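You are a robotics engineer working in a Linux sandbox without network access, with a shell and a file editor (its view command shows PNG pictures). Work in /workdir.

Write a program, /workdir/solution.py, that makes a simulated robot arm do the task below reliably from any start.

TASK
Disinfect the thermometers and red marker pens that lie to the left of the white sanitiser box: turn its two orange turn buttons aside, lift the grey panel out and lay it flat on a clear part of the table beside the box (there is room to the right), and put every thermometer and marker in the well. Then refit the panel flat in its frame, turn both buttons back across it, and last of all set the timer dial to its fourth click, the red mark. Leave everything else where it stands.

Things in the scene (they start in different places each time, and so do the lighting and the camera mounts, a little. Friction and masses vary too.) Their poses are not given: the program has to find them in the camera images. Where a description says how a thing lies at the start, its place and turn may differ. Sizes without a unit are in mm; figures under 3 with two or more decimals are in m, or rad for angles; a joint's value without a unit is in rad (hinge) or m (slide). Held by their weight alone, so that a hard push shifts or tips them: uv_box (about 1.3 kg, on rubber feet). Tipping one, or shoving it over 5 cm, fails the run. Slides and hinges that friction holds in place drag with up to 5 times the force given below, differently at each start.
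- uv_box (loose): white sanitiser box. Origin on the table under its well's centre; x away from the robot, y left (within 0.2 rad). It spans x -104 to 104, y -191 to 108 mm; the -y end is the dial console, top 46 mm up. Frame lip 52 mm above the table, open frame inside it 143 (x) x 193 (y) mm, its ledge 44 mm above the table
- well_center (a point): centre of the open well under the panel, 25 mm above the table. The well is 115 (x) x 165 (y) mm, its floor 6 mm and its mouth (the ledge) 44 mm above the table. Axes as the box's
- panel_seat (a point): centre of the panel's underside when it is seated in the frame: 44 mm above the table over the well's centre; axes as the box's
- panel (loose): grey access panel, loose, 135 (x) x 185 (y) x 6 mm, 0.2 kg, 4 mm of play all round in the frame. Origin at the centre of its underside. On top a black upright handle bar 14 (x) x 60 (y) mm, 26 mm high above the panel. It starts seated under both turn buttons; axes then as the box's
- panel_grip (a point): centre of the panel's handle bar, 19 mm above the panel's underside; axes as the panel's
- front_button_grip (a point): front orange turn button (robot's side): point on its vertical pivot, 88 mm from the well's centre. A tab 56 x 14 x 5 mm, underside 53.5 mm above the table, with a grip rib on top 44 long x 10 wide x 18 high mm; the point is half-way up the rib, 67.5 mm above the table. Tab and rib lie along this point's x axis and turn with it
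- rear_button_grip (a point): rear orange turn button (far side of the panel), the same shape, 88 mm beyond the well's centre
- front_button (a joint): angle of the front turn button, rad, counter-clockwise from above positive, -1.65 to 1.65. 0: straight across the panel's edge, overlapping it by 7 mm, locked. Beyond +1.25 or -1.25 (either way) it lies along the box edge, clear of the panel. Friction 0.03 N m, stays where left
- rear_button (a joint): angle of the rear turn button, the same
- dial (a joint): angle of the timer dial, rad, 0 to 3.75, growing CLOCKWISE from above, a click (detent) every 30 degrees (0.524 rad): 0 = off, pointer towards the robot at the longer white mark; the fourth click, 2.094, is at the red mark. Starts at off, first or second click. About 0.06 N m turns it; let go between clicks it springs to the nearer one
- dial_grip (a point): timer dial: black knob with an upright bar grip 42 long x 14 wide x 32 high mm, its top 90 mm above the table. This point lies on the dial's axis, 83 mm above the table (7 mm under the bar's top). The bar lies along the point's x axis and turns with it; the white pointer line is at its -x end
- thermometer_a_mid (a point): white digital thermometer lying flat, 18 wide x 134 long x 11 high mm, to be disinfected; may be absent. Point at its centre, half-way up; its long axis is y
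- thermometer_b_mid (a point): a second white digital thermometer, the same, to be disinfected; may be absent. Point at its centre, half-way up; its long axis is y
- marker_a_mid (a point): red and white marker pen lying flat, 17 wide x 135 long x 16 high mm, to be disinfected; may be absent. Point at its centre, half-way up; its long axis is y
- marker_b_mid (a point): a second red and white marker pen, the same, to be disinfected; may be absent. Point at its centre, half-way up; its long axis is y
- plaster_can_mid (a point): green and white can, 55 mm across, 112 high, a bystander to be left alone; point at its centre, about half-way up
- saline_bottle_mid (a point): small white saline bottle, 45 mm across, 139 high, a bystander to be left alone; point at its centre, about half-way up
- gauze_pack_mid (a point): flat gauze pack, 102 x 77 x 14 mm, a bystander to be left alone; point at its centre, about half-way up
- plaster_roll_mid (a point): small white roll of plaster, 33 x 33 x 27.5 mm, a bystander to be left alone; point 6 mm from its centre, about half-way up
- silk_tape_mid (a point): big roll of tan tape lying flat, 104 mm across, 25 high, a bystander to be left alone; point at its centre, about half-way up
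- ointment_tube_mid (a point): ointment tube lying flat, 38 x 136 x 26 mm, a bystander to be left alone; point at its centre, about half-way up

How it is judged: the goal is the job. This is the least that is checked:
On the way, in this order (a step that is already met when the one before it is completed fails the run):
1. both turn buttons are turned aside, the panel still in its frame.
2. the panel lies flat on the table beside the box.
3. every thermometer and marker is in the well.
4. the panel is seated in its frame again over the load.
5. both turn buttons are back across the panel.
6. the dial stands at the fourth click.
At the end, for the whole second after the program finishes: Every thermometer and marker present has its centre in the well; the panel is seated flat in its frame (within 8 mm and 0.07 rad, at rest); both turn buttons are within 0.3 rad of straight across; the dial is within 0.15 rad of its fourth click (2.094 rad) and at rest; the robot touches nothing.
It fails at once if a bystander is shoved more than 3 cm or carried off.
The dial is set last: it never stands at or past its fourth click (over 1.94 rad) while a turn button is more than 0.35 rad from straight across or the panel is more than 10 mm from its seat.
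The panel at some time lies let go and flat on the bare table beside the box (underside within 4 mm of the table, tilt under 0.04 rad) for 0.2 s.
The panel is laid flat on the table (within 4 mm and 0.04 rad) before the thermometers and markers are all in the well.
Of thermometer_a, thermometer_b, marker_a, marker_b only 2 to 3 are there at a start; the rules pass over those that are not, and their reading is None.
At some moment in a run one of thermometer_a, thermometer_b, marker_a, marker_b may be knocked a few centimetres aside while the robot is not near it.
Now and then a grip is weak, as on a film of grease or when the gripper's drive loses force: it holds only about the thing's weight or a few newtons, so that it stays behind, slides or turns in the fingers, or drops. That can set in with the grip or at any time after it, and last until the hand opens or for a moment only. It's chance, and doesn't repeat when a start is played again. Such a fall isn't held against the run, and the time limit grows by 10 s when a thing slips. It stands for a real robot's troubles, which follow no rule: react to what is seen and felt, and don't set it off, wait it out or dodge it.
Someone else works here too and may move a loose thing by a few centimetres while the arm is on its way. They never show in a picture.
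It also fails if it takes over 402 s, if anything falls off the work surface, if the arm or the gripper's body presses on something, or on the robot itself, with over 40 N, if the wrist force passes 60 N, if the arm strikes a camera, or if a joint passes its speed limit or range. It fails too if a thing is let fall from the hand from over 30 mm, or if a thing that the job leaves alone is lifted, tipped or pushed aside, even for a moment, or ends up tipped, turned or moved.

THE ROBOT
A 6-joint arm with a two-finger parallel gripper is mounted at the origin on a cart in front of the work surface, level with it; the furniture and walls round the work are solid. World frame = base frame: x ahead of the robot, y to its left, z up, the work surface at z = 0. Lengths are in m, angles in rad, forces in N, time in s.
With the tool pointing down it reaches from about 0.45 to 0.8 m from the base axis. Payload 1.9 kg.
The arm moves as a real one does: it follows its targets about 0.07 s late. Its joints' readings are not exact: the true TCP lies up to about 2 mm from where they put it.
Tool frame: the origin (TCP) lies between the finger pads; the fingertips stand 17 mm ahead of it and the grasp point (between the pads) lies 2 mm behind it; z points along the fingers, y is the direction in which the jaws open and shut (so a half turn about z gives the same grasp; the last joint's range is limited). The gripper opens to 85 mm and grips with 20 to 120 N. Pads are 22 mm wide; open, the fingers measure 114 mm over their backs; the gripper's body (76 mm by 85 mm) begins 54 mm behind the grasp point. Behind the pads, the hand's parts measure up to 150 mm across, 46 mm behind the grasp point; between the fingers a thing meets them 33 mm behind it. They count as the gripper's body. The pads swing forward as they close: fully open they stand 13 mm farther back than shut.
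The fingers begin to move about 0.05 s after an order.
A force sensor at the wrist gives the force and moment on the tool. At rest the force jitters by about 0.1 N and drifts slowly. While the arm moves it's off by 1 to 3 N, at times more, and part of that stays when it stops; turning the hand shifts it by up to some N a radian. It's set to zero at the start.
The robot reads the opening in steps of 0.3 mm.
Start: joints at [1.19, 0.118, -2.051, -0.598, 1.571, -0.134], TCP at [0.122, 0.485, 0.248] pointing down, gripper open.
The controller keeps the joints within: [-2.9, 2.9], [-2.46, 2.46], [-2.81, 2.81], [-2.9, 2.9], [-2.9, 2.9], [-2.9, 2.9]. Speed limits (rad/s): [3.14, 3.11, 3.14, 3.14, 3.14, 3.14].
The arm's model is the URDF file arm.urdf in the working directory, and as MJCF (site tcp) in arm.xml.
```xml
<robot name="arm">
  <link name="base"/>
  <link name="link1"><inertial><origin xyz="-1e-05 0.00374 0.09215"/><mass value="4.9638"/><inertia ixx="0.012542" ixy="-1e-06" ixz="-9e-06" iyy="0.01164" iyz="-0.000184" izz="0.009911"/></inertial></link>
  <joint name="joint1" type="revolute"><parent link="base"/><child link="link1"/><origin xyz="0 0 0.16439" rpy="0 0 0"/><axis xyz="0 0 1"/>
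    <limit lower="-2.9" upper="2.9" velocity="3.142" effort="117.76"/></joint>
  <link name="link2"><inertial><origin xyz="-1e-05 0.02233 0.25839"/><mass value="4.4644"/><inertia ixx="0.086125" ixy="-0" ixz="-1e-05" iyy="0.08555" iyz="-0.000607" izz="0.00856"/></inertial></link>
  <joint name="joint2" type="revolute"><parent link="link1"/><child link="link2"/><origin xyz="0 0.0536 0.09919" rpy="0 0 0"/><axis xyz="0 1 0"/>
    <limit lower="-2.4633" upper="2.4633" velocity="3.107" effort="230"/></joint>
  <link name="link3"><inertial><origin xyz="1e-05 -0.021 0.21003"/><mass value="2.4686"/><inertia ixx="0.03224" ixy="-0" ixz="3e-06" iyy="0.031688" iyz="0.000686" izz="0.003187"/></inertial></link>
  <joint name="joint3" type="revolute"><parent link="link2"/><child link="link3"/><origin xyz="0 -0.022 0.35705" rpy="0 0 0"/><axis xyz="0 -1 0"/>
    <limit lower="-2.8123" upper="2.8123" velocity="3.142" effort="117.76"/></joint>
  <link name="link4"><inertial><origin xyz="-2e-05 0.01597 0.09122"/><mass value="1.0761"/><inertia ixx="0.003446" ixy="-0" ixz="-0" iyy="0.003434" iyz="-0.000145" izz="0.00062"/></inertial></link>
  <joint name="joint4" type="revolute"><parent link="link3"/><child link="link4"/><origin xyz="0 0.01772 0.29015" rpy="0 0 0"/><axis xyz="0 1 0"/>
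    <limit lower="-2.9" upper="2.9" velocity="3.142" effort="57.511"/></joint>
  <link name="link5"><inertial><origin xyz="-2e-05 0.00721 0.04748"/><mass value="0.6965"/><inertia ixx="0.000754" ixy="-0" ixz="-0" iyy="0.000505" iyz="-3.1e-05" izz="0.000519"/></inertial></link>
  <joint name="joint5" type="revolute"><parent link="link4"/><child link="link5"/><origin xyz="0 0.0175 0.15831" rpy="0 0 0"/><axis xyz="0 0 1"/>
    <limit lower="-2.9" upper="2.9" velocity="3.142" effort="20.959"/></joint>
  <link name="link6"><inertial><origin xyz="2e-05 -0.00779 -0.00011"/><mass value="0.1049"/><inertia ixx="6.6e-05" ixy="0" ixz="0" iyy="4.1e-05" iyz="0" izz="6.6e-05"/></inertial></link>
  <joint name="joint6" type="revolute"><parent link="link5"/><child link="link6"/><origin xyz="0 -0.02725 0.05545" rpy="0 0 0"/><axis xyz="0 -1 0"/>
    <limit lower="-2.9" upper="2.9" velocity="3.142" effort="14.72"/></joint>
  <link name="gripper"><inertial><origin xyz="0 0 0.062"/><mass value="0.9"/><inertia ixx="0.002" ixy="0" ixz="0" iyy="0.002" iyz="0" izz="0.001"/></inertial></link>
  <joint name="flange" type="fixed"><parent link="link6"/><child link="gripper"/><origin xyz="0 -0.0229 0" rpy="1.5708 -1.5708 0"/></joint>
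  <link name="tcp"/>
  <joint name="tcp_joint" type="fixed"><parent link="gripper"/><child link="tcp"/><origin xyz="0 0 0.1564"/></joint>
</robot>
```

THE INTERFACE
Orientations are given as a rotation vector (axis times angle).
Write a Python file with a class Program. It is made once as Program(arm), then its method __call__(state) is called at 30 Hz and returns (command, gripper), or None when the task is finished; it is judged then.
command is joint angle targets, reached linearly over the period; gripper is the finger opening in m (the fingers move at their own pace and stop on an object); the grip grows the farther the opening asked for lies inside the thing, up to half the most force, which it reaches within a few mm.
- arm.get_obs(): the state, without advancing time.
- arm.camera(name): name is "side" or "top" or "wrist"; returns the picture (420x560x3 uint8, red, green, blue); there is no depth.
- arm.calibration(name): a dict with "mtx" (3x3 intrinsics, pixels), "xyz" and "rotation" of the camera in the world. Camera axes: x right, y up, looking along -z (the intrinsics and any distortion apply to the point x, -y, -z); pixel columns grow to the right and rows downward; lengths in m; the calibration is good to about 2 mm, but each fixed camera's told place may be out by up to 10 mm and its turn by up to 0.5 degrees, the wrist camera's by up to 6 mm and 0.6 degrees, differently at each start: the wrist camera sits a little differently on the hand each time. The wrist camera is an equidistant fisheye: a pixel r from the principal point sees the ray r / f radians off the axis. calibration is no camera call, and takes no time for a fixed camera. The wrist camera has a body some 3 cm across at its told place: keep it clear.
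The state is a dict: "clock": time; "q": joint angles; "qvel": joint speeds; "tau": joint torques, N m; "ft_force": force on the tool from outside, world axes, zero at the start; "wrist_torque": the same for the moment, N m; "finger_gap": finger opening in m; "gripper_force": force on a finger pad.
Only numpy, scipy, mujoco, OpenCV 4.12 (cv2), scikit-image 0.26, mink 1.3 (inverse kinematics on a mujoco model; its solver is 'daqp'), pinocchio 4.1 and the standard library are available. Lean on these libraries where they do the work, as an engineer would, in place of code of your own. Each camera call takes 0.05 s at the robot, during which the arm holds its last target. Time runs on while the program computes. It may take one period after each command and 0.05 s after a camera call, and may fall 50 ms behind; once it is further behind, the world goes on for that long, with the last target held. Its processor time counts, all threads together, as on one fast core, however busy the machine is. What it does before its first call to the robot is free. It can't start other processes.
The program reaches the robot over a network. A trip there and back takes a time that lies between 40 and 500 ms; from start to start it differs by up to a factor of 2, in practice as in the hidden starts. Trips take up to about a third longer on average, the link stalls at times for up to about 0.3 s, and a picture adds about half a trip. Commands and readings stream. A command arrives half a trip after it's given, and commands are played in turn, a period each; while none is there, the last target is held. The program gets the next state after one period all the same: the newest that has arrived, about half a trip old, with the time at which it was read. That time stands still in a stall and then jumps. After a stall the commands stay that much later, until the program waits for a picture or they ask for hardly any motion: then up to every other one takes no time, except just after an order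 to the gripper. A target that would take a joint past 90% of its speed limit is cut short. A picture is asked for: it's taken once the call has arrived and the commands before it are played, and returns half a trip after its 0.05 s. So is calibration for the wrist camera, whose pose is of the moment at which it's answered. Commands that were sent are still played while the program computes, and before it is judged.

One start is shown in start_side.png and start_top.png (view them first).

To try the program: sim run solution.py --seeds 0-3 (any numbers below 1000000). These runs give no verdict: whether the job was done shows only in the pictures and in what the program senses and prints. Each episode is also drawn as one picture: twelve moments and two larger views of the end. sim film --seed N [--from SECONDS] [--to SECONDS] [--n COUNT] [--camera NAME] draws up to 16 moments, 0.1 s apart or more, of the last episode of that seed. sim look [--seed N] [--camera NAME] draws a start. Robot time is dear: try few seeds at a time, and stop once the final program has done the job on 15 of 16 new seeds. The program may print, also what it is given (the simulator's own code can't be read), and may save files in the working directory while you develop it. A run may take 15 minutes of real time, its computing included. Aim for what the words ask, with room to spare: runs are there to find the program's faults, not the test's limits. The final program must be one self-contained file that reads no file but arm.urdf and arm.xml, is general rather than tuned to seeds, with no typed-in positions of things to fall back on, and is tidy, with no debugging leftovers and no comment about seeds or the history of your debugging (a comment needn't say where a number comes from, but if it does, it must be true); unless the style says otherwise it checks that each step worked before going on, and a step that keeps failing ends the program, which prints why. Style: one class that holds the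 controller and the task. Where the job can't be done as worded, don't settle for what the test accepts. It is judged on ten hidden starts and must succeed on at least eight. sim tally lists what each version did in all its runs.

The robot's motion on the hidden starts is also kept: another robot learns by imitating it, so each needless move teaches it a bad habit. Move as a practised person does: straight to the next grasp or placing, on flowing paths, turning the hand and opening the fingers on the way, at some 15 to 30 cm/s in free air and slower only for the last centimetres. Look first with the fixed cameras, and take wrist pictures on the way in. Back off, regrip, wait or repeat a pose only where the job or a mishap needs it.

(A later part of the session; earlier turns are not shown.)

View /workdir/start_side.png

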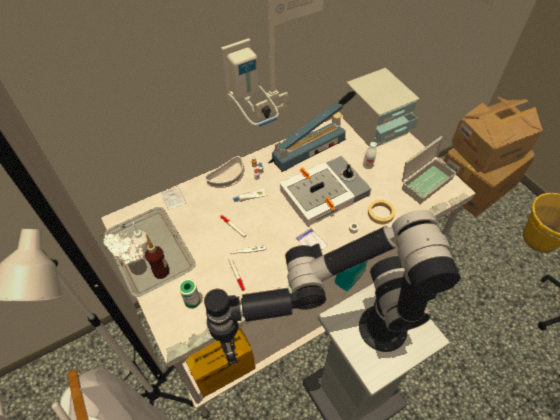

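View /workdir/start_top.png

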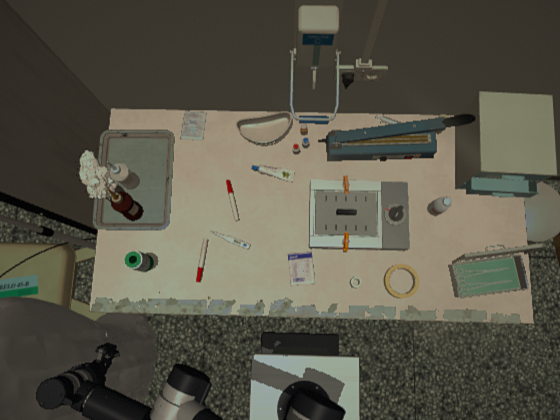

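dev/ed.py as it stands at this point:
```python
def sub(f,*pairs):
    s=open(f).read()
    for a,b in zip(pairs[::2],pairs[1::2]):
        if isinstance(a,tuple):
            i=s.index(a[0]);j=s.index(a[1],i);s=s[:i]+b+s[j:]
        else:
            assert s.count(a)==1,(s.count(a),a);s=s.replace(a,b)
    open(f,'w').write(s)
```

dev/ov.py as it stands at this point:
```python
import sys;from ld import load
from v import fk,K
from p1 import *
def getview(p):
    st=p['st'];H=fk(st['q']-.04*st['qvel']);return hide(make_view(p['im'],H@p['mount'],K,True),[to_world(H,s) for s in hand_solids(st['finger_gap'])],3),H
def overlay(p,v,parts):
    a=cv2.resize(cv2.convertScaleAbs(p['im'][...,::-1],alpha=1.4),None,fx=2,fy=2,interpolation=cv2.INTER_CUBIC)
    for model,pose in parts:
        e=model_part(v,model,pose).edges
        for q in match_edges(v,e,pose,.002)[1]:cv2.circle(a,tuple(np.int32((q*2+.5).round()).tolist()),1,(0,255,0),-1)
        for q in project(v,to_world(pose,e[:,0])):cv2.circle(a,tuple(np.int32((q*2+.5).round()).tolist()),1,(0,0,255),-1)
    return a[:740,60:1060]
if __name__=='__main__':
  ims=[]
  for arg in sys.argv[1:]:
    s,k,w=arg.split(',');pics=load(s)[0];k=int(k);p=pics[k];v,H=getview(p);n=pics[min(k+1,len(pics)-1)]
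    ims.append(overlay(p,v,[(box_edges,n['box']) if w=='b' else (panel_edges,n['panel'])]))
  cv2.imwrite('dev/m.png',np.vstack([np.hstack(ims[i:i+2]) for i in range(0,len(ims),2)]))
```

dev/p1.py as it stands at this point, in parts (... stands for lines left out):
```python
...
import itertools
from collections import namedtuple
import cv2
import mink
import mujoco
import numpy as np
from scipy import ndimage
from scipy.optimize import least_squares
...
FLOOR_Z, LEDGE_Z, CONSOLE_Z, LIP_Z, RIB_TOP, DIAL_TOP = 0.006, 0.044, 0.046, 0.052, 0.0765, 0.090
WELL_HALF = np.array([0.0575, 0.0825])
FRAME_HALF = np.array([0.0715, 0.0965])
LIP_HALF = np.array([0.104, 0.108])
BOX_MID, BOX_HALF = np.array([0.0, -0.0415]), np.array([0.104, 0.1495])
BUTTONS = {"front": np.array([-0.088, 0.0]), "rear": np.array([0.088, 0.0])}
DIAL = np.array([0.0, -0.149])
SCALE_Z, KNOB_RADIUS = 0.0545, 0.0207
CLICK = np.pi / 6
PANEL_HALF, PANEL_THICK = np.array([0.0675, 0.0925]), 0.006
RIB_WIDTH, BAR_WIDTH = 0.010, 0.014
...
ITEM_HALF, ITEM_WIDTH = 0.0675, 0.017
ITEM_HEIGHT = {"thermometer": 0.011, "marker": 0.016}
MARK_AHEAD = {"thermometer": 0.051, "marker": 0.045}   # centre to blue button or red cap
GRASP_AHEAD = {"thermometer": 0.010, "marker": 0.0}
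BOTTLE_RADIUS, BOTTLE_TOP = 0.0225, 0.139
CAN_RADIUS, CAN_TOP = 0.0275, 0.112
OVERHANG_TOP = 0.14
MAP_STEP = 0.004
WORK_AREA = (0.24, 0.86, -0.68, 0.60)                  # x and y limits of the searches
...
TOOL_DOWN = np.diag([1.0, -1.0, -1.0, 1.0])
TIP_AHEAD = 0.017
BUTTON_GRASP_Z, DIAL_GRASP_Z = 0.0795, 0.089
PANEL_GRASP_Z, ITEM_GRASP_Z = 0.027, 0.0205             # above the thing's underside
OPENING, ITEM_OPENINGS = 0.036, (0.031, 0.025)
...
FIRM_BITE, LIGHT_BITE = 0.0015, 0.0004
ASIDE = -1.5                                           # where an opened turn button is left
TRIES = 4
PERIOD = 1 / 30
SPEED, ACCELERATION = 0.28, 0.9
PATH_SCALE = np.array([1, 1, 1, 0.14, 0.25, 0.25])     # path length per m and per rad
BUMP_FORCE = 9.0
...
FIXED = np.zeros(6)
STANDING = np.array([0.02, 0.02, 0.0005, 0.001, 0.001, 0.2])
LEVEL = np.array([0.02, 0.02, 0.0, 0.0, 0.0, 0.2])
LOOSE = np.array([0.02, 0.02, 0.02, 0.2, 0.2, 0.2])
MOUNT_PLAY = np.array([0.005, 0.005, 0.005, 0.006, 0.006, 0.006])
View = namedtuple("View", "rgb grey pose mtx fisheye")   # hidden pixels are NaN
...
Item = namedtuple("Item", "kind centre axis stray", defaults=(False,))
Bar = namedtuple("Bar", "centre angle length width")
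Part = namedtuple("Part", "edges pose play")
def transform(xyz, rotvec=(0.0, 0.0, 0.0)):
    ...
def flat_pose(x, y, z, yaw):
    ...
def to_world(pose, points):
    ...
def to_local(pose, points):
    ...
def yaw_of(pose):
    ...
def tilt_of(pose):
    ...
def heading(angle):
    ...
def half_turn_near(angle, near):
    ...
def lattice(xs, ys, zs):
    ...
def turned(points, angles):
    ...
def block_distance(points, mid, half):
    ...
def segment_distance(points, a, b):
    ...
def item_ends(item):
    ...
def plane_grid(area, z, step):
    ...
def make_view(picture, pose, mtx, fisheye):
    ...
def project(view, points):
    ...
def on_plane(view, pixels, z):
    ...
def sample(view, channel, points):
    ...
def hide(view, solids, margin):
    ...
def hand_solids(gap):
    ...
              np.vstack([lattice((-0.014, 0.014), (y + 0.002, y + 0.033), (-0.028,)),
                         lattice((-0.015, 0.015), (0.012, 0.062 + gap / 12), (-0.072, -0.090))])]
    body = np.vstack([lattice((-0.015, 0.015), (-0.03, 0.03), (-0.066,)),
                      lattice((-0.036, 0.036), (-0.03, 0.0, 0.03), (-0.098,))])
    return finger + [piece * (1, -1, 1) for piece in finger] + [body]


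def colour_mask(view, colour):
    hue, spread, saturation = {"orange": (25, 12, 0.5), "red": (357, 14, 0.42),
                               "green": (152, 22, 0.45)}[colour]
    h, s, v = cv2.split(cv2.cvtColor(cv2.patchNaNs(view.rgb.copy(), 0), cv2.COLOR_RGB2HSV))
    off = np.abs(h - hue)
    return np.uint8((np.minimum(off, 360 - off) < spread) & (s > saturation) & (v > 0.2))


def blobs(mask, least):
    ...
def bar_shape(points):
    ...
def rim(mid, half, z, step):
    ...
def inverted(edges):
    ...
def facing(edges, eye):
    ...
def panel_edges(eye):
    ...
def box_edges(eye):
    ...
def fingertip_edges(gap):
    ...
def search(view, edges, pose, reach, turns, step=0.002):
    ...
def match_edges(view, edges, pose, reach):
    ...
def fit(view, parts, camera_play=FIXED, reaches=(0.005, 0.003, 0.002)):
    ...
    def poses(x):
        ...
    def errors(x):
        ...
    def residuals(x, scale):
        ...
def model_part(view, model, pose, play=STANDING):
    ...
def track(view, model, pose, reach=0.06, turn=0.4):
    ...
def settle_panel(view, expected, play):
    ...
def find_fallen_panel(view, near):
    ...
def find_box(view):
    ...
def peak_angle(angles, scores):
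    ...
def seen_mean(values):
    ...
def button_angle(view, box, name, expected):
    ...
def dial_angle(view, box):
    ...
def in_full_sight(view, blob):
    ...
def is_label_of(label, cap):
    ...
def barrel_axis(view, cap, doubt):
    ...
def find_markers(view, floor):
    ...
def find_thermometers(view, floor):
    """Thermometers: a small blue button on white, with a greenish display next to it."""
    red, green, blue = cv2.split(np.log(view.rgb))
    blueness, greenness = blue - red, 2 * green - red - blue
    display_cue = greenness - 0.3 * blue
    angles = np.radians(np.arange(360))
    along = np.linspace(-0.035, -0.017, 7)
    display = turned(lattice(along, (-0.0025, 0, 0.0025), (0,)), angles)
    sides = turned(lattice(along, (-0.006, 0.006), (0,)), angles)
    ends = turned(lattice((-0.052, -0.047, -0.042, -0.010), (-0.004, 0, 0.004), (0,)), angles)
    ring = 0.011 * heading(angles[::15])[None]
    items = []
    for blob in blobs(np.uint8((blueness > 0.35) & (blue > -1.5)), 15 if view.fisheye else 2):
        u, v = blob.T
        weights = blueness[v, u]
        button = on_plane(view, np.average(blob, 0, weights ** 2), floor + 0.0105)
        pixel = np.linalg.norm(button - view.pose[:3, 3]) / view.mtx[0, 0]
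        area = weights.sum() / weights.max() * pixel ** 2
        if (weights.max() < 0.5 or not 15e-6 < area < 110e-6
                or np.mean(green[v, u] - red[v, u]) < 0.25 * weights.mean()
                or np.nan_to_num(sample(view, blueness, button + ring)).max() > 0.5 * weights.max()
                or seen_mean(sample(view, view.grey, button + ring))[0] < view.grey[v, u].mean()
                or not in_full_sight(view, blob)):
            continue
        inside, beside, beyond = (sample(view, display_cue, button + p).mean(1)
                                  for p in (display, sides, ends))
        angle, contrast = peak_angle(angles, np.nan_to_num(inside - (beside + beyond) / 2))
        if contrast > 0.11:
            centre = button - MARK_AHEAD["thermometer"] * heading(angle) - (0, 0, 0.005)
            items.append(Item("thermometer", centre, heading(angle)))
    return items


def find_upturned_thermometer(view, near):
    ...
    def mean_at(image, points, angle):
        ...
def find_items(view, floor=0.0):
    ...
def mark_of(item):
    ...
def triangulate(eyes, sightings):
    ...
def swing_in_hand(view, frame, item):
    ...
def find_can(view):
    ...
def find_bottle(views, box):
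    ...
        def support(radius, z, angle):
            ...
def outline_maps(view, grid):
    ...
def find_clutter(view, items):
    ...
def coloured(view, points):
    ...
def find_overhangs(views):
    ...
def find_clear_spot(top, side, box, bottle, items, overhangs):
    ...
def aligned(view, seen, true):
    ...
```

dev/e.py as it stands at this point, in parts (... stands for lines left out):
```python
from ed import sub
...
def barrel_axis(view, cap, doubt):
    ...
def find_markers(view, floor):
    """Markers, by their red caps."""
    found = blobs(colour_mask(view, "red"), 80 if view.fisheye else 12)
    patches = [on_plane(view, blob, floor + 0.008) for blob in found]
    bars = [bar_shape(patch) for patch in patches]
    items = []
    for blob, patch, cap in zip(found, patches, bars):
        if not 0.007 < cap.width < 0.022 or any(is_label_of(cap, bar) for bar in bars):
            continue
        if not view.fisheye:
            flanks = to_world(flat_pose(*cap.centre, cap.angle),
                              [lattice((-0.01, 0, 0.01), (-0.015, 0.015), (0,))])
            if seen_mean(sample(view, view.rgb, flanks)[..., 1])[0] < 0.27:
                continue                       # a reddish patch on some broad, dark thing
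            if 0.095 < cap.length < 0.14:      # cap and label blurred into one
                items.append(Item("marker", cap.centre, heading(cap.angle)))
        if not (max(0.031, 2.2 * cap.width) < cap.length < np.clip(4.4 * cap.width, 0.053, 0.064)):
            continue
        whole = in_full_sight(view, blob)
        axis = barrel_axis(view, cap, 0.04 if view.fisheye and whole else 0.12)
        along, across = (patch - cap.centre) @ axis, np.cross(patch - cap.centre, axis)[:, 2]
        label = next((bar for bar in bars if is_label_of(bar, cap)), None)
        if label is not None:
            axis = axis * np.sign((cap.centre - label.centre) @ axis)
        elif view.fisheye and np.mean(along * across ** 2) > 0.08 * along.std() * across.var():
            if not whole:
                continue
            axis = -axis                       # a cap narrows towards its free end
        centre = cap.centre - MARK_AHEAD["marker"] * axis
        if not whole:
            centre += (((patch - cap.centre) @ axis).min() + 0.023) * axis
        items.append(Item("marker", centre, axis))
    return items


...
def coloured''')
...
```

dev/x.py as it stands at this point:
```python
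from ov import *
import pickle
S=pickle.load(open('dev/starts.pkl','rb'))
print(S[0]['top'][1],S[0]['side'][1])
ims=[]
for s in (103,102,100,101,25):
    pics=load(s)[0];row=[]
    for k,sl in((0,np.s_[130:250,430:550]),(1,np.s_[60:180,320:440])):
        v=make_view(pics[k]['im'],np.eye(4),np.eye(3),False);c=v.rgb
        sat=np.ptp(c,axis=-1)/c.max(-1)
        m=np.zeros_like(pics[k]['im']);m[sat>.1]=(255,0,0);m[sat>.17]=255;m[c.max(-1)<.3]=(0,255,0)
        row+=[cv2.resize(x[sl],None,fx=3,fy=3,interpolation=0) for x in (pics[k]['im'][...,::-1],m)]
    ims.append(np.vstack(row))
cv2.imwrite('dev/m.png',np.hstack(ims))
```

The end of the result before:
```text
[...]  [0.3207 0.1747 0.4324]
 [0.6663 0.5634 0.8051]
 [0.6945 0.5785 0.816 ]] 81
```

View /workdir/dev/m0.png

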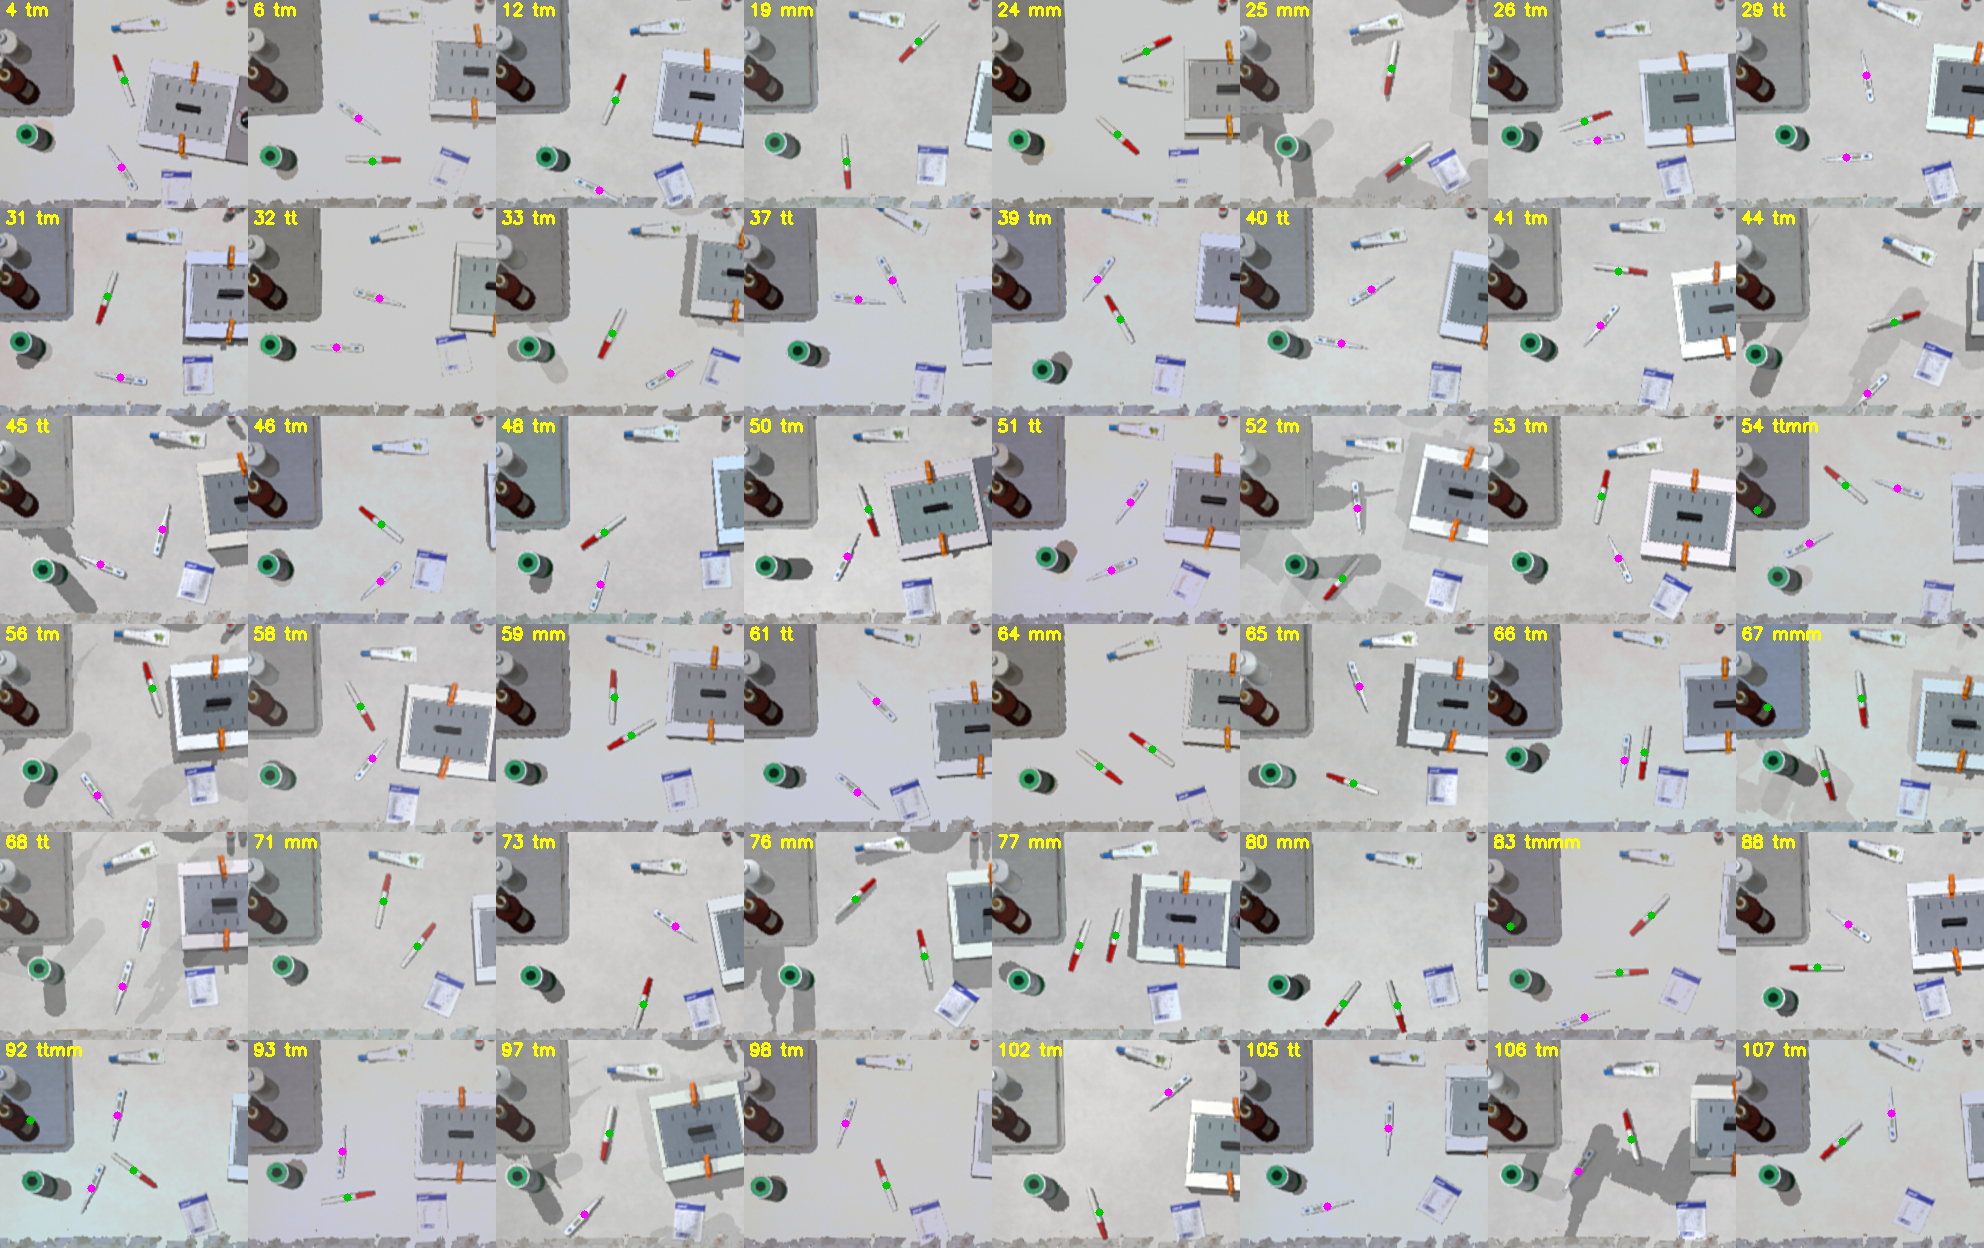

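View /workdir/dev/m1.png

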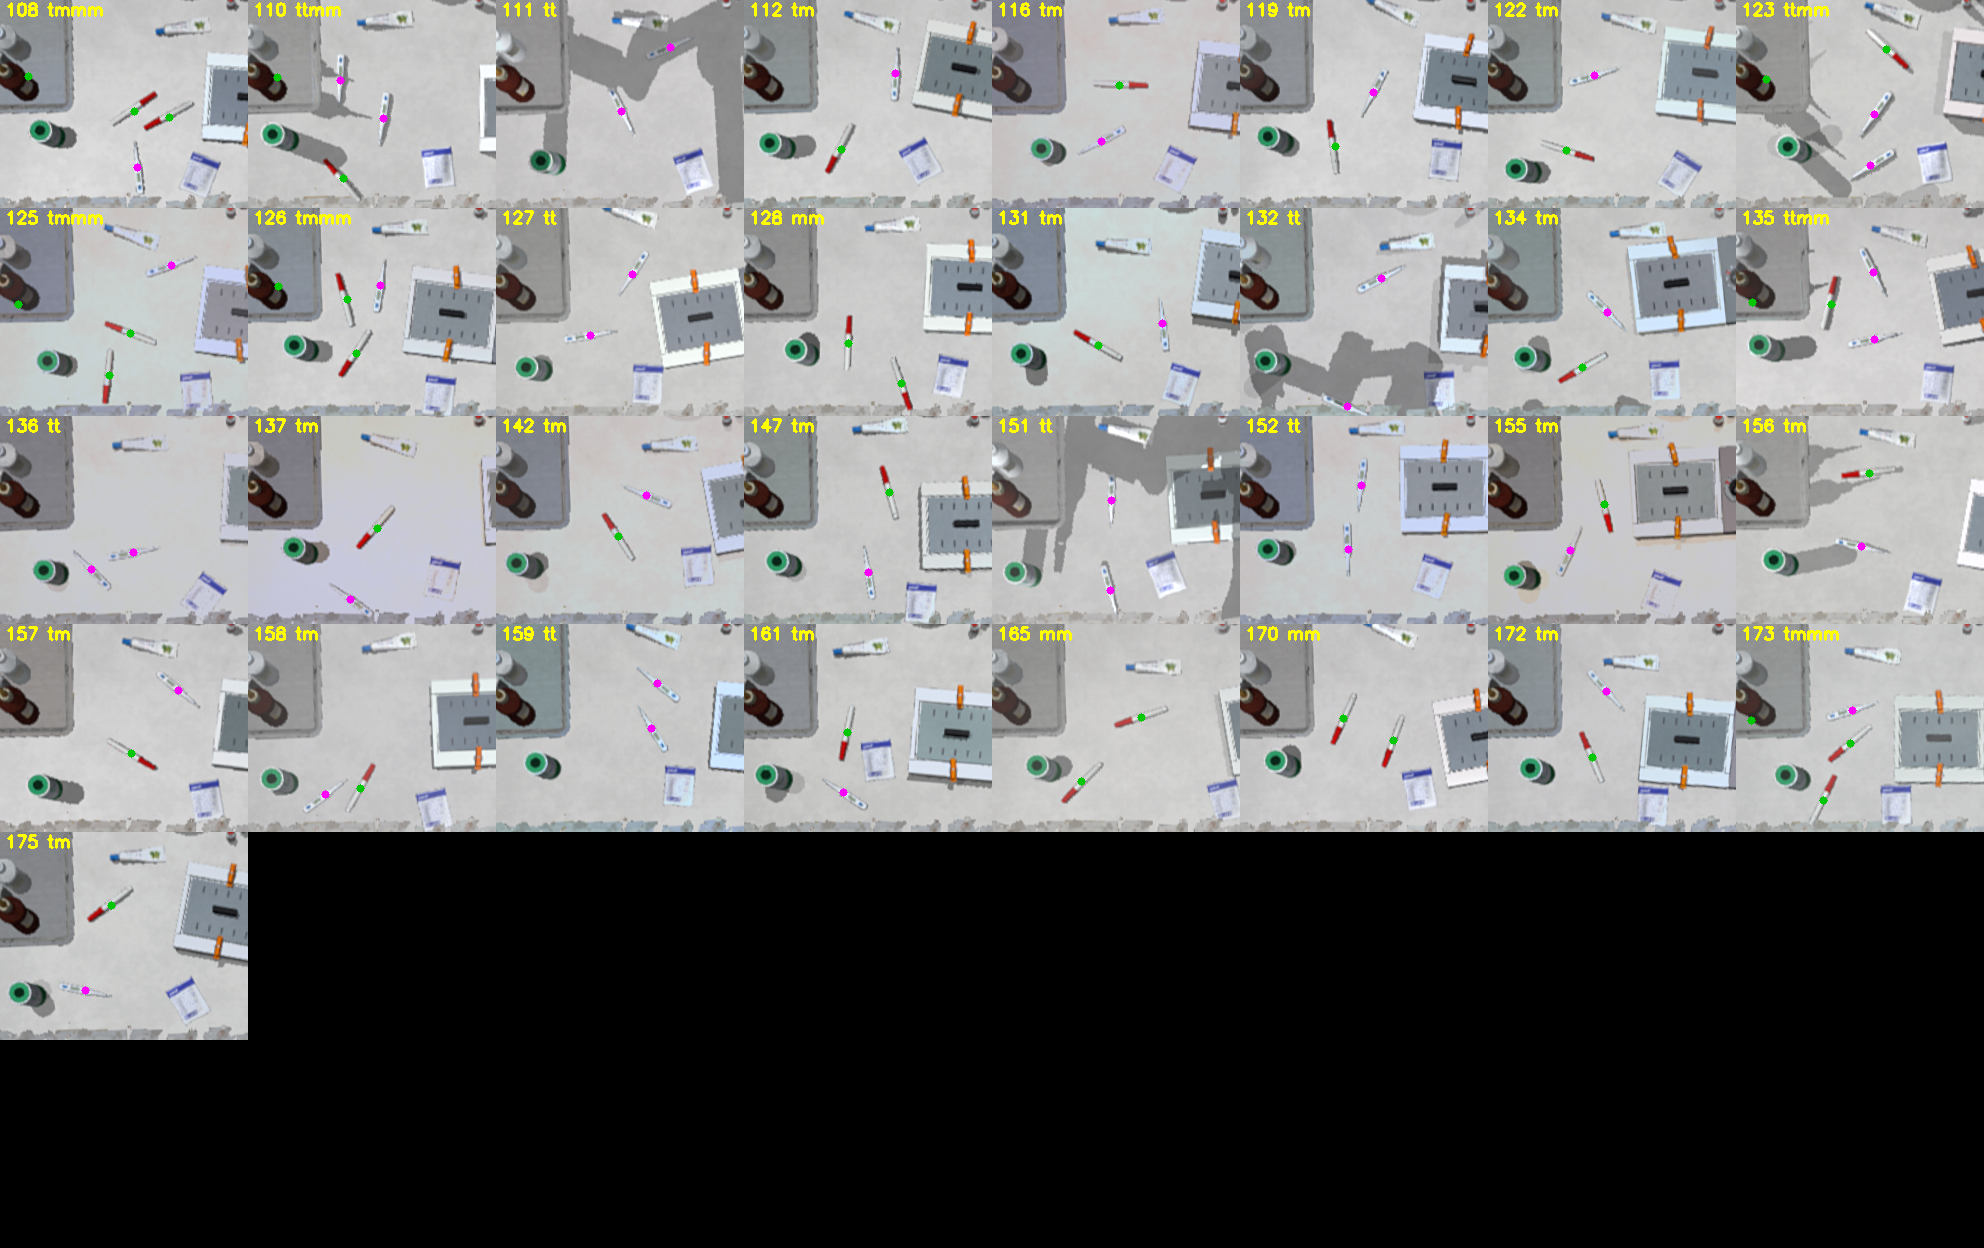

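```bash
cd /workdir && cp dev/p1.py dev/p1_old.py && cat > dev/e.py <<'E'
from ed import sub
sub('dev/p1.py',('def colour_mask','def blobs'),'''def standing_out(strength, least):
    """Patches of some strength, each cut at about half its own: glare may wash a colour out."""
    return np.uint8(strength > np.maximum(least, 0.52 * cv2.dilate(strength, np.ones((5, 5)))))


def colour_mask(view, colour):
    hue, spread, saturation = {"orange": (25, 12, 0.28), "red": (357, 14, 0.22),
                               "green": (152, 22, 0.3)}[colour]
    h, s, v = cv2.split(cv2.cvtColor(cv2.patchNaNs(view.rgb.copy(), 0), cv2.COLOR_RGB2HSV))
    off = np.abs(h - hue)
    return standing_out(s * (np.minimum(off, 360 - off) < spread) * (v > 0.15), saturation)


''',
('''        if not view.fisheye:
            flanks''','''        if not (max(0.031'''),'''        flanks = to_world(flat_pose(*cap.centre, cap.angle),
                          [lattice((-0.01, 0, 0.01), (y,), (0,)) for y in (-0.015, 0.015)])
        red, green, _ = np.median(view.rgb[blob[:, 1], blob[:, 0]], axis=0)
        beside = np.nan_to_num(sample(view, view.rgb, flanks)[..., 1], nan=1.0).mean(1)
        if red < 0.27 or (beside.min() < 1.3 * green and not view.fisheye):
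            continue                           # a reddish patch on some broad, dark thing
        if 0.095 < cap.length < 0.14 and not view.fisheye:   # cap and label blurred into one
            items.append(Item("marker", cap.centre, heading(cap.angle)))
''',
'np.uint8((blueness > 0.35) & (blue > -1.5))','standing_out(np.nan_to_num(blueness) * (blue > -1.5), 0.2)',
'weights.max() < 0.5 or','weights.max() < 0.28 or','contrast > 0.11:','contrast > min(0.11, 0.15 * weights.max()):')
E
PYTHONPATH=dev python3 dev/e.py
cat > dev/t5.py <<'E'
import pickle,glob,sys,numpy as np,cv2
import p1_old as O
from ov import load,getview,fk,K
src=open('dev/p1.py').read()
src=src.replace('items.append(Item("thermometer", centre, heading(angle)))','items.append(Item("thermometer", centre, heading(angle),(weights.max(),contrast/weights.max(),area*1e6,np.mean(green[v, u] - red[v, u])/weights.mean())))')
src=src.replace('Item("marker", centre, axis)','Item("marker", centre, axis,(red,green,*np.sort(beside),cap.width*1e3,cap.length*1e3))').replace('Item("marker", cap.centre, heading(cap.angle))','Item("marker", cap.centre, heading(cap.angle),(red,green,*np.sort(beside),cap.width*1e3,cap.length*1e3))')
exec(src)
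np.set_printoptions(precision=3,suppress=True,linewidth=200)
S=pickle.load(open('dev/starts.pkl','rb'));D=[]
for s in sorted(S):
    im,c=S[s]['top'];D.append((f'L{s}',im,lambda im,c=c:make_view(im,transform(c['xyz'],c['rotation']),c['mtx'],False)))
for f in sorted(glob.glob('dev/r/s*.pkl')):
    s=f[7:-4];P=load(s)[0]
    for k,p in enumerate(P):
        if p['name']=='wrist' and p['st']['finger_gap']>.02:D.append((f'w{s}.{k}',p['im'],lambda im,p=p:getview({**p,'im':im})[0]))
        elif p['name']=='top' and P[-1].get('top'):D.append((f't{s}.{k}',p['im'],lambda im,t=P[-1]['top']:make_view(im,*t,False)))
crops=[];F={}
for a in map(float,sys.argv[1:]):
  n=0;miss=[];print('veil',a)
  for name,im,mk in D:
    v0=mk(im);old=[i for i in O.find_items(v0) if not(i.centre[1]>.5 and i.centre[0]>.5)]
    w=np.percentile(im.reshape(-1,3),87,axis=0);im2=np.uint8(im*(1-a)+a*.85*w+np.random.randn(*im.shape)*a*3+.5);v=mk(im2);new=find_items(v);n+=len(old)
    same=lambda i,j:i.kind==j.kind and np.linalg.norm(i.centre-j.centre)<(.008 if v.fisheye else .02)
    for tag,A,B in(('MISS',old,new),('NEW',new,old)):
        for i in A:
            if not any(same(i,j) for j in B):
                if tag=='NEW':print(tag,name,i.kind,i.centre[:2],np.array(i.stray))
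                else:miss.append(name+i.kind[0])
                if a==0:
                    c=project(v,mark_of(i));r=160 if v.fisheye else 50;q=cv2.resize(cv2.getRectSubPix(im2,(r,r),tuple(c.tolist()))[...,::-1],(200,200));e=(project(v,i.centre)-c)*200/r+100;cv2.line(q,(100,100),tuple(np.int32(e).tolist()),(0,255,0));cv2.putText(q,f'{tag} {name} {i.kind[0]}',(2,14),0,.5,(0,255,255),2);crops.append(q)
            elif tag=='NEW':F.setdefault((a,i.kind,v.fisheye),[]).append(i.stray)
  print(n,'miss',len(miss),*miss)
for k,f in F.items():print(k,len(f));print(np.percentile(f,[0,2,50,100],axis=0))
while len(crops)%9:crops.append(crops[0]*0)
cv2.imwrite('dev/m.png',np.vstack([np.hstack(crops[i:i+9]) for i in range(0,len(crops),9)]))
E
python3 dev/t5.py 0 0.25
```

View /workdir/dev/m.png

```text
veil 0.0
NEW L60 marker [0.603 0.542] [ 0.308  0.232  0.367  0.729  9.643 38.368]
NEW L83 thermometer [ 0.8   -0.043] [ 0.318  0.612 18.515  0.547]
NEW L115 marker [0.599 0.541] [ 0.341  0.262  0.443  0.648 12.148 35.602]
NEW L133 marker [0.527 0.558] [ 0.305  0.239  0.652  0.708 14.918 38.553]
NEW w1.14 marker [ 0.688 -0.255] [ 0.455  0.264  0.52   0.583  9.969 37.319]
NEW w1.18 thermometer [0.789 0.063] [ 0.362  0.174 27.089  0.367]
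NEW t100.0 thermometer [ 0.802 -0.044] [ 0.319  0.615 18.129  0.526]
NEW w100.7 thermometer [0.639 0.262] [ 0.422  0.514 38.943  0.441]
NEW t100.16 thermometer [ 0.802 -0.043] [ 0.284  0.673 18.876  0.574]
NEW w100.22 marker [ 0.732 -0.225] [ 0.408  0.297  0.408  0.42  14.88  36.63 ]
NEW w103.4 thermometer [ 0.774 -0.017] [ 0.448  0.169 44.01   0.393]
NEW w103.7 thermometer [0.544 0.236] [ 0.474  0.431 36.982  0.457]
NEW w103.10 marker [0.66  0.267] [ 0.474  0.282  0.52   0.628 13.587 44.584]
NEW w103.11 marker [0.659 0.267] [ 0.552  0.329  0.637  0.639 12.985 43.455]
NEW w103.12 marker [0.407 0.389] [ 0.452  0.267  0.497  0.626 13.624 43.791]
NEW w103.18 marker [0.661 0.268] [ 0.639  0.366  0.786  0.907 12.623 44.234]
NEW w103.22 marker [0.661 0.268] [ 0.645  0.36   0.799  0.902 12.706 44.331]
NEW w103.26 marker [0.661 0.268] [ 0.639  0.36   0.788  0.905 12.743 44.412]
NEW w19.6 marker [ 0.68  -0.217] [ 0.399  0.256  0.476  0.679  8.193 34.015]
NEW w19.14 marker [ 0.692 -0.235] [ 0.358  0.217  0.447  0.529 10.32  31.332]
NEW w19.20 marker [ 0.692 -0.236] [ 0.372  0.222  0.459  0.543 10.07  31.608]
NEW w2.21 marker [ 0.696 -0.33 ] [ 0.409  0.236  0.392  0.457 12.955 35.672]
NEW w24.15 marker [ 0.683 -0.297] [ 0.303  0.17   0.419  0.534 10.145 33.045]
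NEW w24.19 thermometer [0.807 0.062] [ 0.413  0.354 15.802  0.434]
NEW w29.14 marker [ 0.729 -0.312] [ 0.455  0.239  0.45   0.567 12.112 38.82 ]
NEW w29.17 marker [ 0.729 -0.32 ] [ 0.456  0.263  0.432  0.61  10.24  35.682]
NEW w4.11 thermometer [0.811 0.061] [ 0.398  0.272 29.829  0.316]
NEW w4.12 marker [ 0.685 -0.313] [ 0.369  0.197  0.371  0.462 10.696 37.674]
NEW w4.16 thermometer [0.799 0.061] [ 0.419  0.301 26.178  0.308]
NEW w6.4 thermometer [0.817 0.063] [ 0.498  0.342 28.493  0.37 ]
NEW w6.11 thermometer [0.81  0.063] [ 0.407  0.332 18.74   0.406]
NEW w6.16 thermometer [0.797 0.06 ] [ 0.32   0.665 18.274  0.351]
NEW w9.6 marker [ 0.694 -0.321] [ 0.389  0.257  0.432  0.59  12.836 33.86 ]
805 miss 16 L16t L18t L37t L46t L106t L123t L137t L163t L163t L178t w24.22m w29.2t w29.14m w4.12m w5.13t w9.14t
veil 0.25
NEW L0 marker [0.533 0.54 ] [ 0.342  0.266  0.551  0.843  9.32  35.435]
NEW L3 marker [0.549 0.586] [ 0.348  0.26   0.53   0.587 20.838 54.849]
NEW L27 marker [0.522 0.541] [ 0.334  0.252  0.556  0.79  12.019 36.479]
NEW L43 thermometer [0.424 0.503] [ 0.31   0.851 66.404  1.926]
NEW L46 thermometer [0.453 0.512] [ 0.329  0.919 54.028  1.842]
NEW L47 marker [0.52 0.55] [ 0.322  0.245  0.499  0.765 13.206 34.736]
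NEW L67 marker [0.525 0.555] [ 0.318  0.247  0.562  0.784 11.547 34.172]
NEW L84 marker [0.541 0.586] [ 0.333  0.25   0.556  0.58  20.367 50.176]
NEW L99 marker [0.546 0.589] [ 0.318  0.247  0.476  0.626 15.735 47.487]
NEW L101 marker [0.531 0.575] [ 0.326  0.251  0.51   0.746 19.646 44.91 ]
NEW L107 marker [0.548 0.505] [ 0.32   0.24   0.482  0.706 15.156 42.12 ]
NEW L109 marker [0.551 0.508] [ 0.331  0.255  0.506  0.727 18.803 47.73 ]
NEW L120 marker [0.522 0.556] [ 0.312  0.242  0.452  0.728 10.031 35.732]
NEW L125 marker [0.561 0.57 ] [ 0.481  0.377  0.525  0.739 14.007 39.806]
NEW L130 marker [0.53  0.567] [ 0.327  0.241  0.527  0.685 14.733 40.75 ]
NEW L136 marker [0.56  0.594] [ 0.327  0.25   0.457  0.729 11.747 35.737]
NEW L145 marker [0.539 0.588] [ 0.324  0.25   0.457  0.73  15.16  40.38 ]
NEW L149 marker [0.527 0.555] [ 0.312  0.242  0.532  0.793  9.106 37.015]
NEW L154 marker [0.528 0.551] [ 0.348  0.262  0.611  0.815 14.454 35.095]
NEW L159 marker [0.526 0.563] [ 0.33   0.244  0.514  0.79  15.608 42.199]
NEW L162 marker [0.524 0.545] [ 0.388  0.29   0.638  0.791 20.566 47.777]
NEW L171 marker [0.558 0.578] [ 0.45   0.341  0.464  0.718  8.6   39.277]
NEW L172 marker [0.531 0.573] [ 0.336  0.25   0.509  0.759 12.753 40.415]
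NEW L176 marker [0.525 0.558] [ 0.324  0.25   0.526  0.769 11.274 38.844]
NEW t0.20 marker [0.531 0.557] [ 0.342  0.268  0.564  0.843 12.555 35.247]
NEW w1.14 marker [ 0.736 -0.331] [ 0.572  0.411  0.618  0.674  9.965 39.518]
NEW t1.15 marker [0.527 0.555] [ 0.349  0.27   0.57   0.792 16.328 45.144]
NEW t1.20 marker [0.524 0.545] [ 0.351  0.262  0.568  0.792 12.838 41.024]
NEW t101.0 marker [0.53  0.567] [ 0.326  0.251  0.508  0.742 17.897 43.816]
NEW w103.7 thermometer [0.544 0.237] [ 0.289  0.461 28.14   0.441]
NEW w103.10 marker [0.66  0.267] [ 0.594  0.442  0.628  0.716 11.686 45.907]
NEW w103.11 marker [0.659 0.266] [ 0.663  0.476  0.716  0.717 10.83  40.958]
NEW w103.12 marker [0.406 0.389] [ 0.575  0.421  0.608  0.707 11.383 43.684]
NEW t103.17 thermometer [ 0.512 -0.103] [ 0.662  0.259 36.091  0.514]
NEW w103.18 marker [0.661 0.269] [ 0.738  0.503  0.827  0.922 11.248 44.106]
NEW t103.21 thermometer [ 0.511 -0.103] [ 0.656  0.265 36.437  0.514]
NEW w103.22 marker [0.66 0.27] [ 0.738  0.503  0.871  0.92  11.393 44.109]
NEW t103.25 thermometer [ 0.511 -0.103] [ 0.639  0.277 36.926  0.514]
NEW w103.26 marker [0.661 0.269] [ 0.738  0.5    0.857  0.921 11.391 44.005]
NEW t103.29 thermometer [ 0.511 -0.103] [ 0.645  0.27  36.315  0.514]
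NEW w19.14 marker [ 0.691 -0.234] [ 0.503  0.377  0.576  0.649  9.758 34.149]
NEW w19.20 marker [ 0.695 -0.235] [ 0.506  0.378  0.584  0.654  9.943 33.49 ]
NEW w2.21 marker [ 0.697 -0.33 ] [ 0.534  0.393  0.525  0.581 13.047 38.206]
NEW w29.17 marker [ 0.728 -0.322] [ 0.578  0.418  0.569  0.704 10.462 37.977]
NEW t29.22 marker [0.528 0.569] [ 0.353  0.262  0.558  0.733 16.154 45.022]
NEW w4.12 marker [ 0.687 -0.313] [ 0.503  0.364  0.507  0.587 10.74  39.991]
NEW t44.20 marker [0.523 0.543] [ 0.335  0.261  0.573  0.806 14.678 36.708]
NEW w7.23 marker [ 0.714 -0.344] [ 0.489  0.358  0.477  0.49  15.853 39.904]
NEW t9.0 marker [0.531 0.561] [ 0.308  0.243  0.476  0.738  9.528 31.248]
NEW t9.26 marker [0.548 0.593] [ 0.311  0.241  0.467  0.664 19.59  45.792]
805 miss 9 L163t t103.17t t103.21t t103.25t t103.29t w29.2t w4.12m w5.13t w9.14t
(0.0, 'thermometer', False) 266
[[ 0.599  0.154 15.023  0.464]
 [ 0.693  0.172 15.454  0.487]
 [ 1.009  0.232 25.73   0.547]
 [ 1.523  0.489 49.266  0.66 ]]
(0.0, 'marker', False) 298
[[ 0.641  0.047  0.434  0.716  9.436 40.07 ]
 [ 0.8    0.056  0.58   0.864 10.847 40.88 ]
 [ 0.881  0.087  1.018  1.03  12.006 43.807]
 [ 1.021  0.497  1.192  1.216 13.965 47.102]]
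(0.0, 'thermometer', True) 72
[[ 0.523  0.182 17.138  0.4  ]
 [ 0.587  0.212 17.328  0.469]
 [ 0.882  0.257 29.079  0.529]
 [ 1.073  0.396 40.315  0.593]]
(0.0, 'marker', True) 153
[[ 0.352  0.132  0.351  0.456 12.102 33.06 ]
 [ 0.429  0.146  0.453  0.542 12.705 35.301]
 [ 0.8    0.248  0.921  0.99  13.71  44.398]
 [ 0.923  0.419  1.181  1.184 19.421 59.111]]
(0.25, 'thermometer', False) 271
[[ 0.43   0.191 15.475  0.441]
 [ 0.484  0.2   17.358  0.458]
 [ 0.668  0.259 29.114  0.514]
 [ 0.893  0.377 50.74   0.621]]
(0.25, 'marker', False) 298
[[ 0.727  0.25   0.554  0.778  8.961 39.599]
 [ 0.85   0.26   0.671  0.899 10.538 41.127]
 [ 0.912  0.288  1.013  1.022 11.642 43.656]
 [ 1.019  0.611  1.15   1.165 13.723 46.717]]
(0.25, 'thermometer', True) 72
[[ 0.308  0.203 17.93   0.401]
 [ 0.363  0.215 18.962  0.429]
 [ 0.528  0.285 30.129  0.499]
 [ 0.719  0.441 40.158  0.557]]
(0.25, 'marker', True) 155
[[ 0.455  0.321  0.504  0.579  7.318 32.817]
 [ 0.552  0.336  0.547  0.632 12.077 34.537]
 [ 0.847  0.414  0.925  0.991 13.516 44.421]
 [ 0.939  0.543  1.137  1.138 19.256 58.821]]
```

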